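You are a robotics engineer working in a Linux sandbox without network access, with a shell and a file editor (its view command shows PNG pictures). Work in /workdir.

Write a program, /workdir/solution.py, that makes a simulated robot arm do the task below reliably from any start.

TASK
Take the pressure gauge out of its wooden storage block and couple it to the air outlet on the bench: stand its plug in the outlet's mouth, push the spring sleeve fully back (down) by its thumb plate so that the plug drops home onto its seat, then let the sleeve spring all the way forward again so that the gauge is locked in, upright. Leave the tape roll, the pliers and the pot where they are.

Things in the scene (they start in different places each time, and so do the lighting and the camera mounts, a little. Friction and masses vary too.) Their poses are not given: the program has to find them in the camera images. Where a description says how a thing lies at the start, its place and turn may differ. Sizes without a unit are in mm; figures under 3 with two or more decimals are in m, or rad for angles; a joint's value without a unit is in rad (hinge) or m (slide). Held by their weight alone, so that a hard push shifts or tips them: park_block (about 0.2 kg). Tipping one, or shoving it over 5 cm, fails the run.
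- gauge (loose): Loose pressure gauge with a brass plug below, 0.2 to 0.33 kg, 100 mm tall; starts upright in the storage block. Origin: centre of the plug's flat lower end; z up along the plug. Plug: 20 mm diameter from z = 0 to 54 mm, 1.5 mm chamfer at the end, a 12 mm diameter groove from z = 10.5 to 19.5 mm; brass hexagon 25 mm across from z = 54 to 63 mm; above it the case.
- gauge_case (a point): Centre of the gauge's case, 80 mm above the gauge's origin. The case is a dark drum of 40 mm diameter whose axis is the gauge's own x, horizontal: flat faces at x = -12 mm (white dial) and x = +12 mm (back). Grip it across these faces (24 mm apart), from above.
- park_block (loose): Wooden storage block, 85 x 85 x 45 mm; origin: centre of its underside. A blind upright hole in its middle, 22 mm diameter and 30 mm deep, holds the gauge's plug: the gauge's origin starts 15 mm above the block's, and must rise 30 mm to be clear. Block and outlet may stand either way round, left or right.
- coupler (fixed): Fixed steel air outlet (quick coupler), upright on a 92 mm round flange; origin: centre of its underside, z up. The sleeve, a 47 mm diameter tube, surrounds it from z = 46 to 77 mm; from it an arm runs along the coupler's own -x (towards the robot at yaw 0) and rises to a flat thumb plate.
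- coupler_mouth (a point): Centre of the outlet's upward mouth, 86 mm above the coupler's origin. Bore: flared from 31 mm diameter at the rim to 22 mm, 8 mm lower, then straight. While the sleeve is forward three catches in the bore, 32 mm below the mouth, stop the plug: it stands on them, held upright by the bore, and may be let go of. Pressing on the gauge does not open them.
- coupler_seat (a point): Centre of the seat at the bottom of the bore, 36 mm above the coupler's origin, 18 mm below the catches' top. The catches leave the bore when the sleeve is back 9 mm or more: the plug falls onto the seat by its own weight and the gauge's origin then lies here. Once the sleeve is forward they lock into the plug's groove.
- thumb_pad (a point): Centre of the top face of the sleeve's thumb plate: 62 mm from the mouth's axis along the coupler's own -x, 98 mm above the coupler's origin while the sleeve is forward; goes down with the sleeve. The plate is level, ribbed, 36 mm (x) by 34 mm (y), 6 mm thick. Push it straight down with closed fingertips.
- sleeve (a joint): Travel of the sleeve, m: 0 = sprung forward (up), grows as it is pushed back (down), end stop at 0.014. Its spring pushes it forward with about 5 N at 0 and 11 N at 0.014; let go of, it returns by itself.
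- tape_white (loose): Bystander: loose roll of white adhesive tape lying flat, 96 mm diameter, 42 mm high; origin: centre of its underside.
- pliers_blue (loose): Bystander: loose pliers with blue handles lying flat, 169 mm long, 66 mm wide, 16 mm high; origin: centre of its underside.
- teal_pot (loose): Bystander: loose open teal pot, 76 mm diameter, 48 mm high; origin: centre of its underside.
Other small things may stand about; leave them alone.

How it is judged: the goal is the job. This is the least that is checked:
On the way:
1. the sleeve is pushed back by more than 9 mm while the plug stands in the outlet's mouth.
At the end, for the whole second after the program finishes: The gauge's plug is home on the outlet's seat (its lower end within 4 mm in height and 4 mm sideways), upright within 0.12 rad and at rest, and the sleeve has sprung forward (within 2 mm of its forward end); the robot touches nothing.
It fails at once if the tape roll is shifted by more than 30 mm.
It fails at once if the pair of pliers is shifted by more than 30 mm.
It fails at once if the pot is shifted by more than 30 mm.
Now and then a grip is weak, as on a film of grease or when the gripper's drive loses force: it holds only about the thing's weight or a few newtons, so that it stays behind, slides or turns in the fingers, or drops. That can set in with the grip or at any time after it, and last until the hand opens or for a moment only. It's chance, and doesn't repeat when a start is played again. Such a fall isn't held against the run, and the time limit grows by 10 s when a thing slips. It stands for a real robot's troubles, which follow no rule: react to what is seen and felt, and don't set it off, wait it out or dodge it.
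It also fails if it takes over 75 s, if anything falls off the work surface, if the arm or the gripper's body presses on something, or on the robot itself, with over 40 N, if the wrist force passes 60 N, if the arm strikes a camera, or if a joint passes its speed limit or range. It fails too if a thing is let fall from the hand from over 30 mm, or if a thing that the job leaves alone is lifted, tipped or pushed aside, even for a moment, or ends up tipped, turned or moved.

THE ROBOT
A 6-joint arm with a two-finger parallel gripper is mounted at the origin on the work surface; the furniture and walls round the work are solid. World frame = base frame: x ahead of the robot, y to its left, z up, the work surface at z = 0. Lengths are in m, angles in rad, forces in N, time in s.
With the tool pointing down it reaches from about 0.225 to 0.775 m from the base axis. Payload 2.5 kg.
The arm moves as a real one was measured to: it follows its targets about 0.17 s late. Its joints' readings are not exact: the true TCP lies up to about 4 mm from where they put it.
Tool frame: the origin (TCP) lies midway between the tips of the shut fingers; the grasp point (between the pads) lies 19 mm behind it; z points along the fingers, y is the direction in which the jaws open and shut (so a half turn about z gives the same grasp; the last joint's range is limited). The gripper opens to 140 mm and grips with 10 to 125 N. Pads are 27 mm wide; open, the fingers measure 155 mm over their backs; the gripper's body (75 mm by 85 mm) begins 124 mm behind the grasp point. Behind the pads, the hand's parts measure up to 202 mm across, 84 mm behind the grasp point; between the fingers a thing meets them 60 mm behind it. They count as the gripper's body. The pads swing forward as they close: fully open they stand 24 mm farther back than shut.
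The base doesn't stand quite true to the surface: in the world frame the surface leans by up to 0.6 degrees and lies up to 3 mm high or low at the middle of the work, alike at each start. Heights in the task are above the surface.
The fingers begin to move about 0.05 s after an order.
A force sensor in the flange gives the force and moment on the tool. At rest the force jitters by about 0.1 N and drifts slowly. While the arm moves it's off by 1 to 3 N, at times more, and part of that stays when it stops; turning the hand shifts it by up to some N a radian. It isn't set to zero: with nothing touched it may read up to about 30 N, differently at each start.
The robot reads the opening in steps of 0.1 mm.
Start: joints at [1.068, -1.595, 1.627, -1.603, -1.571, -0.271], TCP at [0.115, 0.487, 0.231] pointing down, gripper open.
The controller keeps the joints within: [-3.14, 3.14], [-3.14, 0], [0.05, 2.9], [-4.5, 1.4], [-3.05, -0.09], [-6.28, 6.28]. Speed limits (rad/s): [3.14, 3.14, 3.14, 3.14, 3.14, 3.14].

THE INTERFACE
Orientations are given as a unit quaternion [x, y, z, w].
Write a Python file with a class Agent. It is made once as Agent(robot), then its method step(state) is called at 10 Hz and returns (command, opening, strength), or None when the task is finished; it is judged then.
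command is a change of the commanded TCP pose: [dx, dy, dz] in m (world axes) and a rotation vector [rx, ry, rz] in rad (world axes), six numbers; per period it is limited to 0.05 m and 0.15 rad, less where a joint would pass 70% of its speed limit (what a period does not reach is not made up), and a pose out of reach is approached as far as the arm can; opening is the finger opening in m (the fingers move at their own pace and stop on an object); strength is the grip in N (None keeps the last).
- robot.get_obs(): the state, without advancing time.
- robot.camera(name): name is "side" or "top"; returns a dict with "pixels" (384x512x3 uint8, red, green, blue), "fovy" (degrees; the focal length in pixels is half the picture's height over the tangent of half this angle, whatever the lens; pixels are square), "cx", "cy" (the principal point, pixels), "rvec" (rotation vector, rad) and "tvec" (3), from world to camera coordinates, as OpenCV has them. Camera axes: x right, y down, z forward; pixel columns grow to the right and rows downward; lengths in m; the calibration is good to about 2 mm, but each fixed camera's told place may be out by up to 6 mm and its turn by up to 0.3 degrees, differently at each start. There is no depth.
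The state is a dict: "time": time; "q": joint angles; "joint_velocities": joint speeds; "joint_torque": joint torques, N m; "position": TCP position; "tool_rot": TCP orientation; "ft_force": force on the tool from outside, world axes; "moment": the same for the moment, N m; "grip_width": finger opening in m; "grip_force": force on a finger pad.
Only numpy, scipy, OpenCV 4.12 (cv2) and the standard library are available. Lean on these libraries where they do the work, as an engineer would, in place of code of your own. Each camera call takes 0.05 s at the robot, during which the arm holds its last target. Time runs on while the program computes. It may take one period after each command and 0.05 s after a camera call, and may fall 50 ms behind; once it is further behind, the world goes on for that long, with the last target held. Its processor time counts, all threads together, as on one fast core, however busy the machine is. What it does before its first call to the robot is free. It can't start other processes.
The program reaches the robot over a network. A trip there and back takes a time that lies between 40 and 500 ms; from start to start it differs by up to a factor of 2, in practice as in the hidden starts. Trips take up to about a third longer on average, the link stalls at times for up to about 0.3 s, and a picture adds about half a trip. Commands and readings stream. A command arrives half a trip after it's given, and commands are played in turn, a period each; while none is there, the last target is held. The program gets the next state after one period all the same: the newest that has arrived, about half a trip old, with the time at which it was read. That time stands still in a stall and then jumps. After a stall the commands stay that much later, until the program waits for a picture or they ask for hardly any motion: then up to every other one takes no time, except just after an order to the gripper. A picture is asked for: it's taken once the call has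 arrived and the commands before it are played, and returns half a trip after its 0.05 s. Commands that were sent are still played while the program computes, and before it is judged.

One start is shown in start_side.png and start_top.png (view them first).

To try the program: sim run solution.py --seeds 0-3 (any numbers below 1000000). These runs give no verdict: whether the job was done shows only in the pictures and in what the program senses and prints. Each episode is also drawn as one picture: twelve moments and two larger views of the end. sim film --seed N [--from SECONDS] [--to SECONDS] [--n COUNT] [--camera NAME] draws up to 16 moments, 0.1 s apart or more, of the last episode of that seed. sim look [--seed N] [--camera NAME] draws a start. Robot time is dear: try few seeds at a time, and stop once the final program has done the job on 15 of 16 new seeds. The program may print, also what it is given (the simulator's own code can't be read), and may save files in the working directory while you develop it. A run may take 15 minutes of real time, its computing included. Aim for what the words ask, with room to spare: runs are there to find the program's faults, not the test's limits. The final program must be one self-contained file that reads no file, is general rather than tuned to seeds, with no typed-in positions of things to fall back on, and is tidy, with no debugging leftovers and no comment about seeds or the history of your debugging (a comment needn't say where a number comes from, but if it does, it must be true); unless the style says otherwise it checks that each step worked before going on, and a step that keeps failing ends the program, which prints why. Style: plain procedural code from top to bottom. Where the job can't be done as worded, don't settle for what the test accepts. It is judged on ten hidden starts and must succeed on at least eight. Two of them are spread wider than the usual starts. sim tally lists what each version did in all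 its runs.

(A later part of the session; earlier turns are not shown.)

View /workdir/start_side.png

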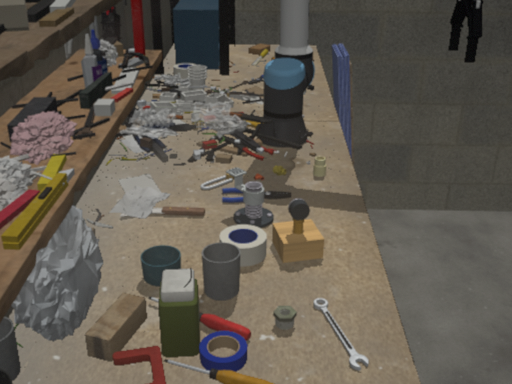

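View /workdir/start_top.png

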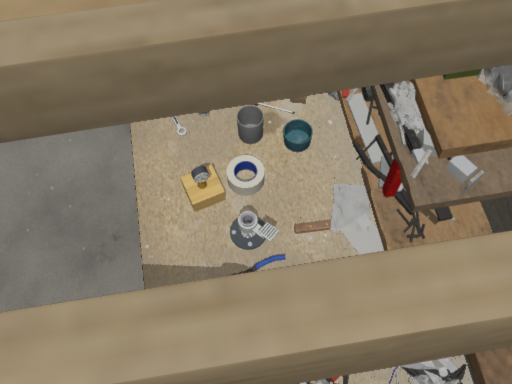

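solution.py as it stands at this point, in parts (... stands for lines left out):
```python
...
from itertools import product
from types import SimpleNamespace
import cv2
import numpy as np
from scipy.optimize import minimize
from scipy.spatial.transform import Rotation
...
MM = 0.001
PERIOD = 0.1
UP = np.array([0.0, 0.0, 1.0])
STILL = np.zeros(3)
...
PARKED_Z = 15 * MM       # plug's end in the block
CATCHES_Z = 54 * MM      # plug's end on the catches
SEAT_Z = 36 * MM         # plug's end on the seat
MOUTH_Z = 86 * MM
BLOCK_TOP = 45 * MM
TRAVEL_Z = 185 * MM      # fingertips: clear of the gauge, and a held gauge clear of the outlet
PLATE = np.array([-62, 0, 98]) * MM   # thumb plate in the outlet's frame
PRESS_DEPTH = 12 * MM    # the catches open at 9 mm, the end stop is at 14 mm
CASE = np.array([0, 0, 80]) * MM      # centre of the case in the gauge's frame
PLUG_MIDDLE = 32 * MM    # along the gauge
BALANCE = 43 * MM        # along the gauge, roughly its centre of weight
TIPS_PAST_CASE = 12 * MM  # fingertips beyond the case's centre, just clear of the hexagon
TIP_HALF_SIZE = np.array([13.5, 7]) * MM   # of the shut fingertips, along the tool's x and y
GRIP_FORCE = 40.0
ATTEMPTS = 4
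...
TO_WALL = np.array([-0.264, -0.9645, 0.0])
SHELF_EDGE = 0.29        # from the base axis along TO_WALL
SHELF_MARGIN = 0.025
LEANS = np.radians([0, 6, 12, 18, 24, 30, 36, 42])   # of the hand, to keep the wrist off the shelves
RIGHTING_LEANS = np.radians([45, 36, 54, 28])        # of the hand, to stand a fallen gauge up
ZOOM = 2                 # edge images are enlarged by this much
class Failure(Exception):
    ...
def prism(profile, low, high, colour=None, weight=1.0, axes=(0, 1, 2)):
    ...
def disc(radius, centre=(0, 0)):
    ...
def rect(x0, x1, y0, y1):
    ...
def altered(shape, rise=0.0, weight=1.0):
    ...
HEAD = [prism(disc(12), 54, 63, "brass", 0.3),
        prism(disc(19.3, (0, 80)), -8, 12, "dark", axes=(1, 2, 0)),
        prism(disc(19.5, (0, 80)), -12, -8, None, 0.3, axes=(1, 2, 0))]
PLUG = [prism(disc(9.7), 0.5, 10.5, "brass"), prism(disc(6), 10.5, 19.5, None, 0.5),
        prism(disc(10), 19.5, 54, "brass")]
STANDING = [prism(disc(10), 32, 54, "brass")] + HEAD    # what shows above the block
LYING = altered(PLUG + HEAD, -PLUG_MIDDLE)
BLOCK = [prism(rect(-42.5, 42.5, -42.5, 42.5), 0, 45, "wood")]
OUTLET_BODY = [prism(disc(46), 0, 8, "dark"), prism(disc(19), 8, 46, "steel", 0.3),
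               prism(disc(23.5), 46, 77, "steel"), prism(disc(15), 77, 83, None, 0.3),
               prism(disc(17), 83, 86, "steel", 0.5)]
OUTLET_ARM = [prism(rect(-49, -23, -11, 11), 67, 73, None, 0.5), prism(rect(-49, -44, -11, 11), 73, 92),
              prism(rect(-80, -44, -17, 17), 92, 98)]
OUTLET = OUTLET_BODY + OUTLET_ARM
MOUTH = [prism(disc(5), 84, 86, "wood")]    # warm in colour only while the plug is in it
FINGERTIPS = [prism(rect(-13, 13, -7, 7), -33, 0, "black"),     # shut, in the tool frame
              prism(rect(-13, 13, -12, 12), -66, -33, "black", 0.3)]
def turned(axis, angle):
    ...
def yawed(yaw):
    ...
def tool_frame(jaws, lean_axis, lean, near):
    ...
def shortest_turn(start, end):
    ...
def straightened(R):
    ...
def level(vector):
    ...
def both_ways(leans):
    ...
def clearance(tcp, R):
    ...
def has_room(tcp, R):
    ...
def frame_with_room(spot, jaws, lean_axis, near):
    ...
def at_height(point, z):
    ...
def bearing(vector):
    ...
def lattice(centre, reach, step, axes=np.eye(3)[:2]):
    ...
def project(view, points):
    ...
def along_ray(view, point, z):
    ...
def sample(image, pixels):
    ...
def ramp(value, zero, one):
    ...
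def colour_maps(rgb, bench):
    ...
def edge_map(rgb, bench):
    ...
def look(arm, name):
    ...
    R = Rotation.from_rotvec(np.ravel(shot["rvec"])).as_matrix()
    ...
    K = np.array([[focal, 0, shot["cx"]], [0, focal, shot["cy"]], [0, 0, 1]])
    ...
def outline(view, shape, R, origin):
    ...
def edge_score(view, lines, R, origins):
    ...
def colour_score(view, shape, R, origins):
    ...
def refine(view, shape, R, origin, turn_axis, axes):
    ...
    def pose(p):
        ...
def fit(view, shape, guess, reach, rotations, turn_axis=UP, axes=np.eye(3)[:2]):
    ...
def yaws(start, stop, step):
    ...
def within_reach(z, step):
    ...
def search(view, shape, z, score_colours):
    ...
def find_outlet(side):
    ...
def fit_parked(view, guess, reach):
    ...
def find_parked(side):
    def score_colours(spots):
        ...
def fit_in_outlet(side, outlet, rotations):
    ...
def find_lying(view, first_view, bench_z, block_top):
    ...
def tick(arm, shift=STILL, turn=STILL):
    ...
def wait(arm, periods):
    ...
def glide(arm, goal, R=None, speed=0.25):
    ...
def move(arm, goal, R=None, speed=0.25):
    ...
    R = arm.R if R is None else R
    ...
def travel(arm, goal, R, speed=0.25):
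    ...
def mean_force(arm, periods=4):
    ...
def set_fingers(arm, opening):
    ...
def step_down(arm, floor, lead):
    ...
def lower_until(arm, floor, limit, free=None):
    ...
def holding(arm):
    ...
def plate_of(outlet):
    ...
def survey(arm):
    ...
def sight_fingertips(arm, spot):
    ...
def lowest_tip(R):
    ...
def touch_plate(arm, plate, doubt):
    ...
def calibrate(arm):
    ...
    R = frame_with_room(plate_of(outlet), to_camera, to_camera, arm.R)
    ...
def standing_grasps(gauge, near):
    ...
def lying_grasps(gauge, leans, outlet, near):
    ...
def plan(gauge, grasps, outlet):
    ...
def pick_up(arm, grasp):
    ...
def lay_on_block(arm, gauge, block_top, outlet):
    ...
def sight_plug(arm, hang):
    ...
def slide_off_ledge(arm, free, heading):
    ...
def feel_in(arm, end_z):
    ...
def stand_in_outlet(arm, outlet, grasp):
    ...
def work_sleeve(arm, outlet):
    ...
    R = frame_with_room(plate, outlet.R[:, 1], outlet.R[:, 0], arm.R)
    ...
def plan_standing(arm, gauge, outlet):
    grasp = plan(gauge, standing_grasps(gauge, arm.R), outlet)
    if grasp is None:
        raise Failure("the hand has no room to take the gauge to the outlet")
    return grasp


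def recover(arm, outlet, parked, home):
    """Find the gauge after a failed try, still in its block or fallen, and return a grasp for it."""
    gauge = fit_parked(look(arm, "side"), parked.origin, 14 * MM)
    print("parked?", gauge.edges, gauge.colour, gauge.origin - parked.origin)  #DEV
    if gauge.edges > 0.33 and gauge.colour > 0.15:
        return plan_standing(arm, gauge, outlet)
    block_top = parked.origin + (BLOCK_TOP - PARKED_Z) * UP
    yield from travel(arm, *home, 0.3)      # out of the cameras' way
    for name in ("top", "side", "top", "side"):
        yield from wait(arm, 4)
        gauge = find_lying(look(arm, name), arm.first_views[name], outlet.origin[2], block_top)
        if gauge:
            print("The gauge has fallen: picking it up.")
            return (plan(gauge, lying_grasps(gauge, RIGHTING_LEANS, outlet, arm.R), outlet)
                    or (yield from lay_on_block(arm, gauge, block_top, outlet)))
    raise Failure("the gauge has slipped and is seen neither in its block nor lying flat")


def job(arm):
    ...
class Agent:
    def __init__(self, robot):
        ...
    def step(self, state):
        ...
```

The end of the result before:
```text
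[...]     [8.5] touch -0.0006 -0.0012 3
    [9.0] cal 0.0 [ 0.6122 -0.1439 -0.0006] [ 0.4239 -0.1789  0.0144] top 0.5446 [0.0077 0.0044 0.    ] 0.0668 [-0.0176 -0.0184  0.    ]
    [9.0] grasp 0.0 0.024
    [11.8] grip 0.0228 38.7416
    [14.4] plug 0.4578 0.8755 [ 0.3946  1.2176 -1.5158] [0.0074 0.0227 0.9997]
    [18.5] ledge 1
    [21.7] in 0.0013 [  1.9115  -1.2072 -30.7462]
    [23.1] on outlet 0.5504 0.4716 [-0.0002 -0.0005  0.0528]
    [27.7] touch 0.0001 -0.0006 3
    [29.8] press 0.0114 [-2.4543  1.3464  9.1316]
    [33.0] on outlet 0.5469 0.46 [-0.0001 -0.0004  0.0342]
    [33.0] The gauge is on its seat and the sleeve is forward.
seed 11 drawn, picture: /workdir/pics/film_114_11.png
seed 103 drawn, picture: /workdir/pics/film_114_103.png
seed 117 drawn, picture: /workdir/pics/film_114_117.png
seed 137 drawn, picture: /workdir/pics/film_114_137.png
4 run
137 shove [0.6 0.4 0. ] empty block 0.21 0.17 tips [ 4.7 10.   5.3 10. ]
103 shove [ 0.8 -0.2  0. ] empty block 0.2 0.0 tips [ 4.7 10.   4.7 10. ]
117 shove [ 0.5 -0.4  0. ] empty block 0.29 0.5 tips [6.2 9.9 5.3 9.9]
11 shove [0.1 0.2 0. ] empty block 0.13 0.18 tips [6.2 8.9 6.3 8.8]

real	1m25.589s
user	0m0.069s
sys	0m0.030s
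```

```bash
cd /workdir; python3 - <<'E'
s=open('solution.py').read()
a=s.index("def recover")
s=s[:a]+s[a:].replace("gauge.edges > 0.33 and gauge.colour > 0.15:","gauge.edges > 0.36 and gauge.colour > 0.15:",1)
open('solution_dev.py','w').write(s)
open('solution.py','w').write(''.join(l for l in s.splitlines(True) if '#DEV' not in l))
E
cat solution.py | sed -n '1,50p'; sed -n '/^HEAD/,$p' solution.py | head -330; awk 'length>120' solution.py; wc -l solution.py
```

```bash
cd /workdir; sed -n '/^def tick/,$p' solution.py
```

```text
"""Take the pressure gauge from its block and couple it to the air outlet.

Things are found by fitting the outlines of simple solids to the pictures. The side
camera is tied to the arm by looking at the fingertips, and the bench height by
touching the thumb plate. Functions that move the arm are generators: each yield is
one control period.
"""
from itertools import product
from types import SimpleNamespace

import cv2
import numpy as np
from scipy.optimize import minimize
from scipy.spatial.transform import Rotation

cv2.setNumThreads(1)

MM = 0.001
PERIOD = 0.1
UP = np.array([0.0, 0.0, 1.0])
STILL = np.zeros(3)

# Heights above the bench.
PARKED_Z = 15 * MM       # plug's end in the block
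CATCHES_Z = 54 * MM      # plug's end on the catches
SEAT_Z = 36 * MM         # plug's end on the seat
MOUTH_Z = 86 * MM
BLOCK_TOP = 45 * MM
TRAVEL_Z = 185 * MM      # fingertips: clear of the gauge, and a held gauge clear of the outlet

PLATE = np.array([-62, 0, 98]) * MM   # thumb plate in the outlet's frame
PRESS_DEPTH = 12 * MM    # the catches open at 9 mm, the end stop is at 14 mm
CASE = np.array([0, 0, 80]) * MM      # centre of the case in the gauge's frame
PLUG_MIDDLE = 32 * MM    # along the gauge
BALANCE = 43 * MM        # along the gauge, roughly its centre of weight
TIPS_PAST_CASE = 12 * MM  # fingertips beyond the case's centre, just clear of the hexagon
TIP_HALF_SIZE = np.array([13.5, 7]) * MM   # of the shut fingertips, along the tool's x and y
GRIP_FORCE = 40.0
ATTEMPTS = 4

# The wall shelves, triangulated from the two cameras, overhang the bench on the right.
TO_WALL = np.array([-0.264, -0.9645, 0.0])
SHELF_EDGE = 0.29        # from the base axis along TO_WALL
SHELF_MARGIN = 0.025
LEANS = np.radians([0, 6, 12, 18, 24, 30, 36, 42])   # of the hand, to keep the wrist off the shelves
RIGHTING_LEANS = np.radians([45, 36, 54, 28])        # of the hand, to stand a fallen gauge up

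ZOOM = 2                 # edge images are enlarged by this much


HEAD = [prism(disc(12), 54, 63, "brass", 0.3),
        prism(disc(19.3, (0, 80)), -8, 12, "dark", axes=(1, 2, 0)),
        prism(disc(19.5, (0, 80)), -12, -8, None, 0.3, axes=(1, 2, 0))]
PLUG = [prism(disc(9.7), 0.5, 10.5, "brass"), prism(disc(6), 10.5, 19.5, None, 0.5),
        prism(disc(10), 19.5, 54, "brass")]
STANDING = [prism(disc(10), 32, 54, "brass")] + HEAD    # what shows above the block
LYING = altered(PLUG + HEAD, -PLUG_MIDDLE)
BLOCK = [prism(rect(-42.5, 42.5, -42.5, 42.5), 0, 45, "wood")]
OUTLET_BODY = [prism(disc(46), 0, 8, "dark"), prism(disc(19), 8, 46, "steel", 0.3),
               prism(disc(23.5), 46, 77, "steel"), prism(disc(15), 77, 83, None, 0.3),
               prism(disc(17), 83, 86, "steel", 0.5)]
OUTLET_ARM = [prism(rect(-49, -23, -11, 11), 67, 73, None, 0.5), prism(rect(-49, -44, -11, 11), 73, 92),
              prism(rect(-80, -44, -17, 17), 92, 98)]
OUTLET = OUTLET_BODY + OUTLET_ARM
MOUTH = [prism(disc(5), 84, 86, "wood")]    # warm in colour only while the plug is in it
FINGERTIPS = [prism(rect(-13, 13, -7, 7), -33, 0, "black"),     # shut, in the tool frame
              prism(rect(-13, 13, -12, 12), -66, -33, "black", 0.3)]


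# ------------------------------------------------------------------ geometry

def turned(axis, angle):
    return Rotation.from_rotvec(angle * axis).as_matrix()


def yawed(yaw):
    return turned(UP, yaw)


def tool_frame(jaws, lean_axis, lean, near):
    """Tool pointing down with its jaws along `jaws`, then leant; the way round closest to `near`."""
    ways = [turned(lean_axis, lean) @ np.c_[np.cross(UP, way), way, -UP] for way in (jaws, -jaws)]
    return max(ways, key=lambda R: np.trace(R @ near.T))


def shortest_turn(start, end):
    return Rotation.align_vectors([end], [start])[0].as_matrix()


def straightened(R):
    """The same tool orientation without its lean."""
    return shortest_turn(R[:, 2], -UP) @ R


def level(vector):
    return at_height(vector, 0) / np.linalg.norm(vector[:2])


def both_ways(leans):
    return [sign * lean for lean in leans for sign in (1, -1)]


def clearance(tcp, R):
    """Room between the wrist and the shelves with the tool at this pose; negative if out of reach."""
    wrist3 = tcp - 0.3433 * R[:, 2]
    base = bearing(wrist3) - np.arcsin(min(1.0, 0.1333 / np.linalg.norm(wrist3[:2])))
    left = yawed(base)[:, 1]
    link = np.cross(R[:, 2], left)
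    if np.linalg.norm(link) < 0.3:      # near the wrist's singularity
        return -1.0
    wrist2 = wrist3 - 0.0997 * link / np.linalg.norm(link)
    wrist1 = wrist2 - 0.1333 * left
    if not 0.2 < np.linalg.norm(wrist1 - 0.1625 * UP) < 0.79:
        return -1.0
    return SHELF_EDGE - 0.07 - max(point @ TO_WALL for point in (wrist1, wrist2, wrist3, tcp - 0.2 * R[:, 2]))


def has_room(tcp, R):
    """Whether the tool can be at this pose, and raised from it to travelling height."""
    return min(clearance(tcp, R), clearance(at_height(tcp, TRAVEL_Z), R)) > SHELF_MARGIN


def frame_with_room(spot, jaws, lean_axis, near):
    """The least leaning tool orientation that has room at `spot`."""
    for lean in both_ways(LEANS):
        R = tool_frame(jaws, lean_axis, lean, near)
        if has_room(spot, R):
            return R
    raise Failure("there is no room for the wrist above the thumb plate")


def at_height(point, z):
    return np.array([point[0], point[1], z])


def bearing(vector):
    return np.arctan2(vector[1], vector[0])


def lattice(centre, reach, step, axes=np.eye(3)[:2]):
    ticks = np.arange(-reach, reach + step / 2, step)
    return centre + np.stack(np.meshgrid(ticks, ticks), axis=-1).reshape(-1, 2) @ axes


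def project(view, points):
    h = (points - view.eye) @ view.KR.T
    return h[..., :2] / h[..., 2:]


def along_ray(view, point, z):
    """The point at height `z` that the camera sees in the same place as `point`."""
    ray = point - view.eye
    return view.eye + ray * (z - view.eye[2]) / ray[2]


# ------------------------------------------------------------------ pictures

def sample(image, pixels):
    spots = np.asarray(pixels, np.float32)
    found = cv2.remap(image, spots.reshape(-1, spots.shape[-2], 2), None, cv2.INTER_LINEAR)
    return found.reshape(spots.shape[:-1] + image.shape[2:])


def ramp(value, zero, one):
    return np.clip((value - zero) / (one - zero), 0, 1)


def colour_maps(rgb, bench):
    """How well each pixel suits each material, judged against the bench's colour."""
    haze = np.percentile(rgb[::3, ::3].reshape(-1, 3), 0.1, axis=0).astype(np.float32)
    red, green, blue = cv2.split(np.log((np.maximum(rgb - haze, 0) + 12) / (bench - haze + 12)))
    light, warm = (red + green + blue) / 3, red - blue
    grey = ramp(warm, -0.12, -0.25) * ramp(warm, -0.95, -0.7)
    return dict(dark=grey * ramp(light, -0.1, -0.5), steel=grey * ramp(light, -0.9, -0.5),
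                wood=ramp(warm, 0.1, 0.3), brass=ramp(warm, 0.2, 0.45) * ramp(light, 0.2, -0.2),
                black=ramp(light, -0.6, -1.4))


def edge_map(rgb, bench):
    """Colour edges as double-angle vectors, about 1 long on an edge whatever its contrast."""
    smooth = cv2.GaussianBlur(rgb / bench, (0, 0), 0.5)
    opponent = np.array([[1 / 3, 1 / 3, 1 / 3], [0.8, 0, -0.8], [-0.4, 0.8, -0.4]], np.float32)
    big = cv2.resize(cv2.transform(smooth, opponent), None, fx=ZOOM, fy=ZOOM, interpolation=cv2.INTER_CUBIC)
    gx, gy = (cv2.Scharr(big, cv2.CV_32F, dx, 1 - dx, scale=ZOOM / 32) for dx in (1, 0))
    xx, yy, xy = (cv2.transform(v, np.ones((1, 3), np.float32)) for v in (gx * gx, gy * gy, gx * gy))
    strength = np.sqrt(xx + yy) + 1e-6
    local_peak = cv2.GaussianBlur(cv2.dilate(strength, np.ones((5, 5))), (0, 0), 1.5)
    scale = 1 / (strength * (local_peak + 0.033))
    return cv2.merge([(xx - yy) * scale, 2 * xy * scale])


def look(arm, name):
    """Take a picture and work out what the fits need from it."""
    shot = arm.robot.camera(name)
    rgb = shot["pixels"].astype(np.float32)
    R = Rotation.from_rotvec(np.ravel(shot["rvec"])).as_matrix()
    focal = rgb.shape[0] / 2 / np.tan(np.radians(shot["fovy"]) / 2)
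    K = np.array([[focal, 0, shot["cx"]], [0, focal, shot["cy"]], [0, 0, 1]])
    view = SimpleNamespace(KR=K @ R, axes=R, rgb=rgb, eye=-R.T @ np.ravel(shot["tvec"]) + arm.camera_shift[name])
    if name not in arm.bench_colour:
        rows, columns = rgb.shape[:2]
        middle = rgb[rows * 2 // 5:rows * 4 // 5, columns * 3 // 10:columns * 7 // 10]
        arm.bench_colour[name] = np.median(middle.reshape(-1, 3), axis=0)
    view.colours = colour_maps(rgb, arm.bench_colour[name])
    view.edges = edge_map(rgb, arm.bench_colour[name])
    return view


def outline(view, shape, R, origin):
    """Points, tangents and weights of the shape's edges that the camera can see."""
    eye = R.T @ (view.eye - origin)
    parts = []
    for solid in shape:
        facing = (solid.normals @ eye > solid.offsets)[solid.faces]
        keep = (facing[:, 0] != facing[:, 1]) | (facing[:, 0] & solid.sharp)
        parts.append((solid.points[keep], solid.tangents[keep], np.full(keep.sum(), solid.weight)))
    points, tangents, weights = map(np.concatenate, zip(*parts))
    rays = (eye - points) / np.linalg.norm(eye - points, axis=1)[:, None]
    seen = weights > 0
    for solid in shape:
        rate = rays @ solid.normals.T + 1e-12
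        crossing = (solid.offsets - 0.2 * MM - points @ solid.normals.T) / rate
        seen &= np.where(rate > 0, crossing, np.inf).min(axis=1) <= np.where(rate < 0, crossing, 0).max(axis=1)
    weights = (weights * np.linalg.norm(np.cross(tangents, rays), axis=1))[seen]
    return points[seen], tangents[seen], weights / weights.sum()


def edge_score(view, lines, R, origins):
    """For each origin, how well the picture's edges follow the outline (about 0.5 is a match)."""
    points, tangents, weights = lines
    origins = np.atleast_2d(origins)
    offsets = points @ R.T
    first = offsets + origins[0]
    along = project(view, first + tangents @ R.T * MM) - project(view, first)
    angle = 2 * np.arctan2(along[:, 1], along[:, 0])
    found = sample(view.edges, (project(view, offsets + origins[:, None]) + 0.5) * ZOOM - 0.5)
    return np.maximum(-found[..., 0] * np.cos(angle) - found[..., 1] * np.sin(angle), -0.2) @ weights


def colour_score(view, shape, R, origins):
    """For each origin, the share of the shape that has the right colour."""
    origins = np.atleast_2d(origins)[:, None]
    return np.mean([sample(view.colours[solid.colour], project(view, solid.inside @ R.T + origins)).mean(axis=1)
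                    for solid in shape if solid.colour], axis=0)


def refine(view, shape, R, origin, turn_axis, axes):
    """Nudge a pose along two axes and about a third until the outline fits best."""
    lines = outline(view, shape, R, origin)

    def pose(p):
        return turned(turn_axis, 0.06 * p[2]) @ R, origin + 1.5 * MM * p[:2] @ axes

    best = minimize(lambda p: -edge_score(view, lines, *pose(p))[0], STILL, method="Nelder-Mead",
                    options=dict(initial_simplex=np.vstack([STILL, np.eye(3)]), xatol=0.05, fatol=1e-3))
    found = SimpleNamespace(edges=-best.fun)
    found.R, found.origin = pose(best.x)
    found.colour = colour_score(view, shape, found.R, found.origin)[0]
    return found


def fit(view, shape, guess, reach, rotations, turn_axis=UP, axes=np.eye(3)[:2]):
    """Best pose of a shape within `reach` of `guess` along `axes`, starting from `rotations`."""
    spots = lattice(guess, reach, 2 * MM, axes)
    trials = []
    for R in rotations:
        score = edge_score(view, outline(view, shape, R, guess), R, spots) + 0.3 * colour_score(view, shape, R, spots)
        trials.append((score.max(), R, spots[score.argmax()]))
    trials.sort(key=lambda trial: -trial[0])
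    fits = [refine(view, shape, R, origin, turn_axis, axes) for _, R, origin in trials[:3]]
    return max(fits, key=lambda found: found.edges + 0.3 * found.colour)


def yaws(start, stop, step):
    return [yawed(yaw) for yaw in np.radians(np.arange(start, stop, step))]


def within_reach(z, step):
    spots = lattice(z * UP, 0.775, step)
    radius = np.linalg.norm(spots[:, :2], axis=1)
    return spots[(radius > 0.225) & (radius < 0.775) & (spots[:, 0] > 0)]


def search(view, shape, z, score_colours):
    """Rough place of an upright shape anywhere within the arm's reach."""
    spots = within_reach(z, 9 * MM)
    spots = spots[np.argsort(-score_colours(spots))[:600]]
    spots = (spots[:, None] + lattice(STILL, 3 * MM, 3 * MM)).reshape(-1, 3)
    edges = edge_score(view, outline(view, shape, np.eye(3), spots[0]), np.eye(3), spots)
    return spots[np.argmax(edges + 0.5 * score_colours(spots))]


# ------------------------------------------------------------------ finding things

def find_outlet(side):
    guess = search(side, OUTLET_BODY, 0.0, lambda spots: colour_score(side, OUTLET_BODY, np.eye(3), spots))
    body = fit(side, OUTLET_BODY, guess, 8 * MM, [np.eye(3)])
    # A plate in front of the body borrows the body's edges, so the far half is tried first.
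    for rotations in (yaws(-100, 100, 4), yaws(-180, 180, 4)):
        plate = fit(side, altered(OUTLET_BODY, weight=0) + OUTLET_ARM, body.origin, 2 * MM, rotations)
        if plate.edges > 0.22:
            break
    outlet = fit(side, OUTLET, body.origin, 6 * MM, [plate.R])
    return outlet if outlet.edges > 0.24 and outlet.colour > 0.5 else None


def fit_parked(view, guess, reach):
    """The gauge standing in its block. The block's long edges sharpen the position."""
    gauge = fit(view, STANDING, guess, reach, yaws(-180, 180, 15))
    block = fit(view, BLOCK, gauge.origin - PARKED_Z * UP, 10 * MM, yaws(0, 90, 5))
    if block.edges > 0.35 and np.linalg.norm((block.origin - gauge.origin)[:2]) < 12 * MM:
        gauge.origin[:2] = block.origin[:2]
    return gauge


def find_parked(side):
    def score_colours(spots):
        return (0.7 * colour_score(side, STANDING, np.eye(3), spots)
                + 0.3 * colour_score(side, BLOCK, np.eye(3), spots - PARKED_Z * UP))

    gauge = fit_parked(side, search(side, STANDING, PARKED_Z, score_colours), 8 * MM)
    return gauge if gauge.edges > 0.33 and gauge.colour > 0.15 else None


def fit_in_outlet(side, outlet, rotations):
    """The gauge standing in the outlet at any height, or None."""
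    if colour_score(side, MOUTH, np.eye(3), outlet.origin)[0] < 0.4:
        return None
    axes = np.array([0.25 * np.cross(UP, outlet.to_camera), UP])
    gauge = fit(side, HEAD, outlet.origin + CATCHES_Z * UP, 26 * MM, rotations, axes=axes)
    return gauge if gauge.edges > 0.25 else None


def find_lying(view, first_view, bench_z, block_top):
    """The gauge lying on the bench or on its block, sought where brass has appeared since the first picture."""
    change = np.abs(cv2.GaussianBlur(view.rgb - first_view.rgb, (0, 0), 1)).max(axis=2)
    new_brass = cv2.GaussianBlur(view.colours["wood"] * ramp(change, 12, 30), (0, 0), 3)
    spots = within_reach(bench_z + 12 * MM, 6 * MM)
    score = sample(new_brass, project(view, spots[:, None]))[:, 0]
    plug_level = np.array([[0, 0, 1], [0, -1, 0], [1, 0, 0]])
    rests = [turned(-np.eye(3)[1], slope) @ plug_level @ yawed(roll)
             for slope, first in ((0.03, 0), (0.125, np.pi / 2))    # on a face, or on the rim
             for roll in (first, first + np.pi)]
    rotations = [heading @ rest for heading in yaws(0, 360, 10) for rest in rests]
    fits = []
    while len(fits) < 3 and score.max() > 0.15 and not any(found.edges > 0.42 for found in fits):
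        guess = spots[score.argmax()]
        score[np.linalg.norm(spots - guess, axis=1) < 45 * MM] = 0
        fits.append(fit(view, LYING, guess, 20 * MM, rotations))
    gauge = max(fits, key=lambda found: found.edges + 0.3 * found.colour, default=None)
    if gauge is None or gauge.edges < 0.3:
        return None
    gauge.floor = bench_z
    raised = along_ray(view, gauge.origin, block_top[2] + 12 * MM)
    if np.linalg.norm((raised + (BALANCE - PLUG_MIDDLE) * gauge.R[:, 2] - block_top)[:2]) < 42 * MM:
        gauge.origin, gauge.floor = raised, block_top[2]
    gauge.origin = gauge.origin - PLUG_MIDDLE * gauge.R[:, 2]
    return gauge


# ------------------------------------------------------------------ moving and feeling

def tick(arm, shift=STILL, turn=STILL):
    """One period: move the commanded pose by `shift` and `turn`."""
    arm.target = arm.target + shift
    arm.R = Rotation.from_rotvec(turn).as_matrix() @ arm.R
    yield np.r_[shift, turn]


def wait(arm, periods):
    for _ in range(periods):
        yield from tick(arm)


def glide(arm, goal, R=None, speed=0.25):
    """Command a smooth straight move; the arm follows a little later."""
    shift = goal - arm.target
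    turn = STILL if R is None else Rotation.from_matrix(R @ arm.R.T).as_rotvec()
    periods = 2 + int(max(np.linalg.norm(shift) / speed, np.linalg.norm(turn) / 0.9) / PERIOD)
    for share in np.diff(0.5 - 0.5 * np.cos(np.linspace(0, np.pi, periods + 1))):
869 solution.py
```

```text
def tick(arm, shift=STILL, turn=STILL):
    """One period: move the commanded pose by `shift` and `turn`."""
    arm.target = arm.target + shift
    arm.R = Rotation.from_rotvec(turn).as_matrix() @ arm.R
    yield np.r_[shift, turn]


def wait(arm, periods):
    for _ in range(periods):
        yield from tick(arm)


def glide(arm, goal, R=None, speed=0.25):
    """Command a smooth straight move; the arm follows a little later."""
    shift = goal - arm.target
    turn = STILL if R is None else Rotation.from_matrix(R @ arm.R.T).as_rotvec()
    periods = 2 + int(max(np.linalg.norm(shift) / speed, np.linalg.norm(turn) / 0.9) / PERIOD)
    for share in np.diff(0.5 - 0.5 * np.cos(np.linspace(0, np.pi, periods + 1))):
        yield from tick(arm, share * shift, share * turn)


def move(arm, goal, R=None, speed=0.25):
    """Move through free space and wait until the arm is there."""
    R = arm.R if R is None else R
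    for _ in range(3):
        yield from glide(arm, goal, R, speed)
        for _ in range(20):
            reached = Rotation.from_quat(arm.state["tool_rot"]).as_matrix()
            if (np.linalg.norm(arm.state["position"] - goal) < 1.2 * MM
                    and Rotation.from_matrix(reached @ R.T).magnitude() < 0.01):
                return
            yield from tick(arm)
        arm.target, arm.R = np.array(arm.state["position"]), reached
    raise Failure(f"the arm does not get to {np.round(goal, 3)}")


def travel(arm, goal, R, speed=0.25):
    """Glide across the bench. If the direct way has no room, turn the hand away from the shelves."""
    turn = Rotation.from_matrix(R @ arm.R.T).as_rotvec()
    way = [(arm.target + share * (goal - arm.target), turned(turn, share) @ arm.R) for share in np.linspace(0, 1, 12)]
    flattest = max(arm.R[2, 2], R[2, 2]) + 0.05
    if any(clearance(*pose) < SHELF_MARGIN / 2 or pose[1][2, 2] > flattest for pose in way):
        clear = goal - max(0.0, goal @ TO_WALL) * TO_WALL
        clear = at_height(level(clear) * 0.5, max(goal[2], arm.target[2]))
        yield from glide(arm, clear, straightened(arm.R), speed)
        yield from glide(arm, clear, straightened(R), speed)
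    yield from glide(arm, goal, R, speed)


def mean_force(arm, periods=4):
    total = STILL
    for _ in range(periods):
        yield from tick(arm)
        total = total + arm.state["ft_force"]
    return total / periods


def set_fingers(arm, opening):
    """Open or close the fingers and wait until they have got there or grip something."""
    arm.opening = opening
    for _ in range(15):
        before = arm.state
        yield from tick(arm)
        width = arm.state["grip_width"]
        steady = arm.state["time"] > before["time"] and abs(width - before["grip_width"]) < 0.3 * MM
        gripping = steady and opening < width and arm.state["grip_force"] > GRIP_FORCE / 2
        if gripping or abs(width - opening) < 1.5 * MM:
            return


def step_down(arm, floor, lead):
    """Next downward step towards `floor`, never commanding more than `lead` below the arm.

    The lead bounds the force on meeting something stiff, however late the readings are.
    """
    room = lead - (arm.state["position"][2] - arm.target[2])
    return -UP * np.clip(min(room, arm.target[2] - floor), 0, lead / 3)


def lower_until(arm, floor, limit, free=None):
    """Lower the hand to `floor` unless the upward force passes `limit`. Returns how far short it stopped."""
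    if free is None:
        free = yield from mean_force(arm)
    for _ in range(120):
        if arm.state["position"][2] < floor + 0.9 * MM or arm.state["ft_force"][2] - free[2] > limit:
            break
        yield from tick(arm, step_down(arm, floor, 3 * MM))
    short = arm.state["position"][2] - floor
    if short > 1 * MM:
        yield from tick(arm, (arm.state["position"][2] - arm.target[2]) * UP)
    return short


def holding(arm):
    return arm.state["grip_width"] > 15 * MM


# ------------------------------------------------------------------ the steps of the job

def plate_of(outlet):
    return outlet.origin + outlet.R @ PLATE


def survey(arm):
    """First pictures, in which the arm hides nothing, and the outlet and gauge in the side one."""
    for _ in range(ATTEMPTS):
        side, top = look(arm, "side"), look(arm, "top")
        outlet, gauge = find_outlet(side), find_parked(side)
        if outlet and gauge:
            return side, top, outlet, gauge
    raise Failure("the gauge is not seen" if outlet else "the outlet is not seen")


def sight_fingertips(arm, spot):
    """How far the side camera must be moved to show the shut fingertips where the arm has them."""
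    shifts = []
    for offset in np.array([[0, 0, 15], [0, 0, 0], [0, 20, 8], [0, 40, 20], [0, 60, 8], [0, 0, 40]]) * MM:
        yield from move(arm, spot + offset)
        yield from wait(arm, 1)
        side = look(arm, "side")
        told = arm.robot.get_obs()["position"]
        tips = fit(side, FINGERTIPS, told, 22 * MM, [arm.R], STILL, side.axes[:2])
        shift = told - tips.origin
        if tips.edges > 0.33 and tips.colour > 0.3:
            for other in shifts:
                if np.linalg.norm(shift - other) < 2 * MM:
                    return (shift + other) / 2
            shifts.append(shift)
    raise Failure("the fingertips are not seen")


def lowest_tip(R):
    """From the TCP to the middle of the shut fingertips' lowest edge."""
    return -R[:, :2] @ (TIP_HALF_SIZE * np.sign(np.round(R[2, :2], 2)))


def touch_plate(arm, plate, doubt):
    """Lower the fingertips onto the thumb plate, expected within `doubt` of its given height.

    Returns the TCP's height at the touch and the force reading in free air.
    """
    aim = plate - lowest_tip(arm.R)
    start, floor = aim[2] + doubt, aim[2] - doubt - 2 * MM
    for _ in range(ATTEMPTS):
        yield from move(arm, at_height(aim, start), speed=0.15)
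        free = yield from mean_force(arm)
        last_free, first_touch, felt = start, None, 0
        for _ in range(80):
            yield from tick(arm, step_down(arm, floor, 3.5 * MM))
            z = arm.state["position"][2]
            if arm.state["ft_force"][2] - free[2] < 2.0:
                last_free, felt = z, 0
            else:
                first_touch, felt = (first_touch if felt else z), felt + 1
            if felt == 3 or z < floor + 0.5 * MM:
                break
        if felt == 3:
            if last_free - first_touch < 1.6 * MM:
                return (last_free + first_touch) / 2 + 0.3 * MM, free
            start = last_free + 4 * MM      # the readings had a gap
    raise Failure("the thumb plate is not felt")


def calibrate(arm):
    """Find the outlet and the gauge in the arm's own coordinates."""
    arm.opening = 0.0
    side, top, outlet, gauge = survey(arm)
    outlet.to_camera = to_camera = level(side.eye - outlet.origin)
    R = frame_with_room(plate_of(outlet), to_camera, to_camera, arm.R)
    yield from travel(arm, at_height(plate_of(outlet), TRAVEL_Z), R, 0.3)
    shift = yield from sight_fingertips(arm, plate_of(outlet) + 22 * MM * UP - lowest_tip(R))
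    arm.camera_shift["side"] = shift
    side.eye = side.eye + shift

    # Where things lie along the camera's rays depends on the height of the bench.
    half_way = 50 * MM * UP
    outlet_middle, gauge_middle = outlet.origin + half_way + shift, gauge.origin + half_way + shift
    outlet.origin = along_ray(side, outlet_middle, half_way[2]) - half_way
    touch_z, _ = yield from touch_plate(arm, plate_of(outlet), 9 * MM)
    yield from glide(arm, at_height(arm.target, TRAVEL_Z))
    bench_z = touch_z + lowest_tip(R)[2] - PLATE[2]
    outlet.origin = along_ray(side, outlet_middle, bench_z + half_way[2]) - half_way
    gauge.origin = along_ray(side, gauge_middle, bench_z + PARKED_Z + half_way[2]) - half_way

    # The rafters may hide either thing from the top camera; use what it does show.
    outlet_above = fit(top, OUTLET, outlet.origin, 20 * MM, [outlet.R])
    if outlet_above.edges > 0.33:
        arm.camera_shift["top"] = outlet.origin - outlet_above.origin
        top.eye = top.eye + arm.camera_shift["top"]
    if outlet_above.edges > 0.45:
        outlet.R = outlet_above.R
    gauge_above = fit_parked(top, gauge.origin, 20 * MM)
    if gauge_above.edges > 0.48:
        gauge.R = gauge_above.R
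        if outlet_above.edges > 0.33:
            gauge.origin = gauge_above.origin
        else:
            arm.camera_shift["top"] = gauge.origin - gauge_above.origin
    arm.first_views = dict(side=side, top=top)
    return outlet, gauge


def standing_grasps(gauge, near):
    """Grasps of the standing gauge, best first: across the case's faces, else across its rim."""
    for jaws, width in ((gauge.R[:, 0], 24 * MM), (gauge.R[:, 1], 40 * MM)):
        away_from_wall = jaws if np.cross(UP, jaws) @ TO_WALL > 0 else -jaws
        for lean in both_ways(LEANS):
            R = tool_frame(jaws, away_from_wall, lean, near)
            tcp = gauge.origin + CASE + TIPS_PAST_CASE * R[:, 2]
            if has_room(tcp, R):
                yield SimpleNamespace(tcp=tcp, R=R, width=width)


def lying_grasps(gauge, leans, outlet, near):
    """Grasps of the fallen gauge's case that miss the outlet; a positive lean is away from the plug."""
    jaws = level(np.cross(UP, gauge.R[:, 2]))
    width = 40 * MM if abs(gauge.R[2, 0]) > 0.7 else 24 * MM
    for lean in leans:
        R = tool_frame(jaws, jaws, lean, near)
        tcp = gauge.origin + gauge.R @ CASE + 10 * MM * R[:, 2]
        tcp[2] = max(tcp[2], gauge.floor + 4 * MM - lowest_tip(R)[2])
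        spine = tcp - np.arange(0, 0.2, 0.015)[:, None] * R[:, 2]
        fingers = np.vstack([spine + side * (width / 2 + 15 * MM) * jaws for side in (-1, 0, 1)])
        low = fingers[fingers[:, 2] < plate_of(outlet)[2] + 20 * MM]
        gap = min(np.linalg.norm((low - part)[:, :2], axis=1).min() for part in (outlet.origin, plate_of(outlet)))
        if gap > 38 * MM and has_room(tcp, R):
            yield SimpleNamespace(tcp=tcp, R=R, width=width)


def plan(gauge, grasps, outlet):
    """The first grasp that also has room at the outlet, with the tool's pose there; or None.

    At the outlet the jaws point at the side camera, which then sees any slip in the plane of the pads.
    """
    for grasp in grasps:
        R_held, tcp_held = gauge.R.T @ grasp.R, gauge.R.T @ (grasp.tcp - gauge.origin)
        yaw = bearing(outlet.to_camera) - bearing(R_held[:, 1])
        for R_gauge in sorted((yawed(yaw), yawed(yaw + np.pi)), key=lambda R: -np.trace(R @ gauge.R.T)):
            grasp.R_outlet, grasp.hang = R_gauge @ R_held, -R_gauge @ tcp_held
            if has_room(outlet.origin + CATCHES_Z * UP - grasp.hang, grasp.R_outlet):
                return grasp
    return None


def pick_up(arm, grasp):
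    """Grip the case and lift the gauge clear. Tells whether it came along."""
    among_clutter = grasp.tcp[2] < BLOCK_TOP
    arm.opening = opening = grasp.width + (24 if among_clutter else 40) * MM
    yield from travel(arm, at_height(grasp.tcp, TRAVEL_Z), grasp.R)
    yield from move(arm, at_height(grasp.tcp, 60 * MM) if among_clutter else grasp.tcp, speed=0.15)
    if among_clutter and (yield from lower_until(arm, grasp.tcp[2], 4.0)) > 5 * MM:
        return False
    for gap in np.arange(22, -4, -5) * MM:      # gently, so that the block is not rocked
        arm.opening = grasp.width + gap
        yield from tick(arm)
    yield from set_fingers(arm, 0.0)
    if abs(arm.state["grip_width"] - grasp.width) > 5 * MM or arm.state["grip_force"] < GRIP_FORCE / 2:
        yield from set_fingers(arm, opening)
        return False
    yield from glide(arm, at_height(grasp.tcp, TRAVEL_Z), speed=0.12)
    return holding(arm)


def lay_on_block(arm, gauge, block_top, outlet):
    """Lay the fallen gauge on the block, turned so that it can be stood up from there.

    Returns the grasp that will do so, or None if the gauge slipped on the way.
    """
    middle = at_height(gauge.origin + BALANCE * gauge.R[:, 2], gauge.floor)
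    for first, turn in product(lying_grasps(gauge, both_ways(LEANS), outlet, arm.R), both_ways(np.arange(0, 3.2, 0.2))):
        Q = yawed(turn)
        tcp = block_top + Q @ (first.tcp - middle)
        laid = SimpleNamespace(origin=block_top + Q @ (gauge.origin - middle), R=Q @ gauge.R, floor=block_top[2])
        second = plan(laid, lying_grasps(laid, RIGHTING_LEANS[:1], outlet, Q @ first.R), outlet)
        if second and has_room(tcp, Q @ first.R):
            break
    else:
        raise Failure("the fallen gauge lies where the hand has no room")
    if not (yield from pick_up(arm, first)):
        return None
    yield from travel(arm, at_height(tcp, TRAVEL_Z), Q @ first.R)
    yield from move(arm, tcp + 15 * MM * UP, speed=0.15)
    if not holding(arm):
        return None
    if (yield from lower_until(arm, tcp[2], 5.0)) > 12 * MM:
        raise Failure("the block's top is not free to lay the gauge on")
    yield from set_fingers(arm, first.width + 30 * MM)
    yield from glide(arm, at_height(tcp, TRAVEL_Z))
    return second


def sight_plug(arm, hang):
    """Pose of the held gauge, expected at `hang` from the TCP. It can slip only in the plane of the pads."""
    side = look(arm, "side")
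    jaws = level(arm.R[:, 1])
    tilts = [turned(jaws, tilt) for tilt in np.arange(-0.3, 0.31, 0.06)]
    plug = fit(side, PLUG, arm.target + hang - 8 * MM * UP, 26 * MM, tilts, jaws, np.array([np.cross(UP, jaws), UP]))
    return plug if plug.edges > 0.25 and plug.colour > 0.4 else None


def slide_off_ledge(arm, free, heading):
    """Circle under a light load, starting towards `heading`, until the plug slips off what it stands on."""
    centre = at_height(arm.target, arm.state["position"][2] - 0.3 * MM)
    for count in range(28):
        spot = centre + min(0.8 * (count + 1), 2.2) * MM * yawed(heading + 0.3 * max(0, count - 4))[:, 0]
        yield from tick(arm, spot - arm.target)
        if arm.state["ft_force"][2] - free[2] < 1.5:
            return True
    return False


def feel_in(arm, end_z):
    """Lower the hand to `end_z`, giving way sideways. Returns how far short it was stopped."""
    free = yield from mean_force(arm)
    pushed, ledges = STILL, 0
    for _ in range(120):
        position, force = arm.state["position"], arm.state["ft_force"] - free
        left = position[2] - end_z
        if left < 0.6 * MM or not holding(arm):
            break
        if force[2] > 4.0:
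            ledges += 1
            if left < 4 * MM or ledges > 5 or not (yield from slide_off_ledge(arm, free, bearing(pushed))):
                break
            continue
        if force[2] < 2.0:
            pushed = 0.7 * pushed + force
        shift = STILL
        sideways = np.linalg.norm(force[:2])
        if sideways > 1.0:
            give = at_height(position - arm.target + 0.2 * MM * force * (1 - 0.7 / sideways), 0)
            shift = 0.7 * np.clip(give, -1 * MM, 1 * MM)
        if sideways < 5.0:
            in_straight_bore = 7 * MM < left < 18 * MM
            shift = shift + step_down(arm, end_z, (5 if in_straight_bore else 2.2) * MM)
        yield from tick(arm, shift)
    return left


def stand_in_outlet(arm, outlet, grasp):
    """Carry the gauge over, stand it on the catches and let go. Returns early if it slips away."""
    mouth = outlet.origin + MOUTH_Z * UP
    hang = grasp.hang
    above = at_height(mouth - hang, TRAVEL_Z)
    yield from travel(arm, above, grasp.R_outlet, 0.2)
    for nudge in np.array([[0, 0, 0], [0, 0, 0], [7, 0, 0], [-7, 0, 0], [0, 6, 0], [0, -6, 0]]) * MM:
        yield from move(arm, above, speed=0.08)
        if not holding(arm):
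            return
        plug = sight_plug(arm, hang)
        if plug is None:
            above = above + 10 * MM * UP
            continue
        righting = shortest_turn(plug.R[:, 2], UP)
        if plug.R[2, 2] > np.cos(0.03) or clearance(arm.target, righting @ arm.R) < 0:
            righting = np.eye(3)
        hang = righting @ (plug.origin - arm.target)
        aim = mouth + yawed(bearing(outlet.to_camera)) @ nudge - hang
        above = aim + 25 * MM * UP
        yield from move(arm, aim + 4 * MM * UP, righting @ arm.R, 0.08)
        left = yield from feel_in(arm, aim[2] - (MOUTH_Z - CATCHES_Z))
        if left < 12 * MM or not holding(arm):
            yield from set_fingers(arm, grasp.width + 36 * MM)
            return
        yield from glide(arm, at_height(arm.target, above[2]), speed=0.05)
    raise Failure("the plug does not go into the outlet")


def work_sleeve(arm, outlet):
    """Push the thumb plate down and let it back up. Tells whether the sleeve followed all the way."""
    plate = plate_of(outlet)
    R = frame_with_room(plate, outlet.R[:, 1], outlet.R[:, 0], arm.R)
    arm.opening = 0.0
    yield from travel(arm, at_height(plate - lowest_tip(R), TRAVEL_Z), R)
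    touch_z, free = yield from touch_plate(arm, plate, 5 * MM)
    yield from lower_until(arm, touch_z - PRESS_DEPTH, 18.0, free)
    yield from wait(arm, 6)         # the plug falls
    yield from move(arm, at_height(arm.target, touch_z - 1.5 * MM), speed=0.03)
    following = yield from mean_force(arm)
    yield from move(arm, at_height(arm.target, touch_z + 5 * MM), speed=0.05)
    free = yield from mean_force(arm, 3)
    yield from move(arm, at_height(arm.target, TRAVEL_Z + 20 * MM))
    return following[2] - free[2] > 1.5


def plan_standing(arm, gauge, outlet):
    grasp = plan(gauge, standing_grasps(gauge, arm.R), outlet)
    if grasp is None:
        raise Failure("the hand has no room to take the gauge to the outlet")
    return grasp


def recover(arm, outlet, parked, home):
    """Find the gauge after a failed try, still in its block or fallen, and return a grasp for it."""
    gauge = fit_parked(look(arm, "side"), parked.origin, 14 * MM)
    if gauge.edges > 0.36 and gauge.colour > 0.15:
        return plan_standing(arm, gauge, outlet)
    block_top = parked.origin + (BLOCK_TOP - PARKED_Z) * UP
    yield from travel(arm, *home, 0.3)      # out of the cameras' way
    for name in ("top", "side", "top", "side"):
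        yield from wait(arm, 4)
        gauge = find_lying(look(arm, name), arm.first_views[name], outlet.origin[2], block_top)
        if gauge:
            print("The gauge has fallen: picking it up.")
            return (plan(gauge, lying_grasps(gauge, RIGHTING_LEANS, outlet, arm.R), outlet)
                    or (yield from lay_on_block(arm, gauge, block_top, outlet)))
    raise Failure("the gauge has slipped and is seen neither in its block nor lying flat")


def job(arm):
    home = arm.target, arm.R
    outlet, parked = yield from calibrate(arm)

    standing = parked
    for _ in range(ATTEMPTS):
        if standing:
            grasp = plan_standing(arm, standing, outlet)
        else:
            print("The gauge is not in the outlet: looking for it.")
            grasp = yield from recover(arm, outlet, parked, home)
        if grasp and (yield from pick_up(arm, grasp)):
            yield from stand_in_outlet(arm, outlet, grasp)
        yield from move(arm, at_height(arm.target, TRAVEL_Z + 20 * MM))
        standing = fit_in_outlet(look(arm, "side"), outlet, yaws(-180, 180, 20))
        if standing and standing.origin[2] - outlet.origin[2] < CATCHES_Z + 10 * MM:
            break
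    else:
        raise Failure("the gauge could not be stood on the outlet's catches")

    for _ in range(ATTEMPTS):
        sleeve_forward = yield from work_sleeve(arm, outlet)
        gauge = fit_in_outlet(look(arm, "side"), outlet, [standing.R])
        if sleeve_forward and gauge and gauge.origin[2] - outlet.origin[2] < SEAT_Z + 4 * MM:
            print("The gauge is on its seat and the sleeve is forward.")
            return
    raise Failure("the gauge is not seen on its seat" if sleeve_forward else "the sleeve does not spring forward")


class Agent:
    def __init__(self, robot):
        state = robot.get_obs()
        self.arm = SimpleNamespace(
            robot=robot, state=state, opening=state["grip_width"], target=np.array(state["position"]),
            R=Rotation.from_quat(state["tool_rot"]).as_matrix(),
            camera_shift=dict(side=STILL, top=STILL), bench_colour={}, first_views={})
        self.job = job(self.arm)

    def step(self, state):
        self.arm.state = state
        try:
            return next(self.job), self.arm.opening, GRIP_FORCE
        except StopIteration:
            return None
        except Failure as reason:
            print(f"Giving up: {reason}.")
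            return None
```

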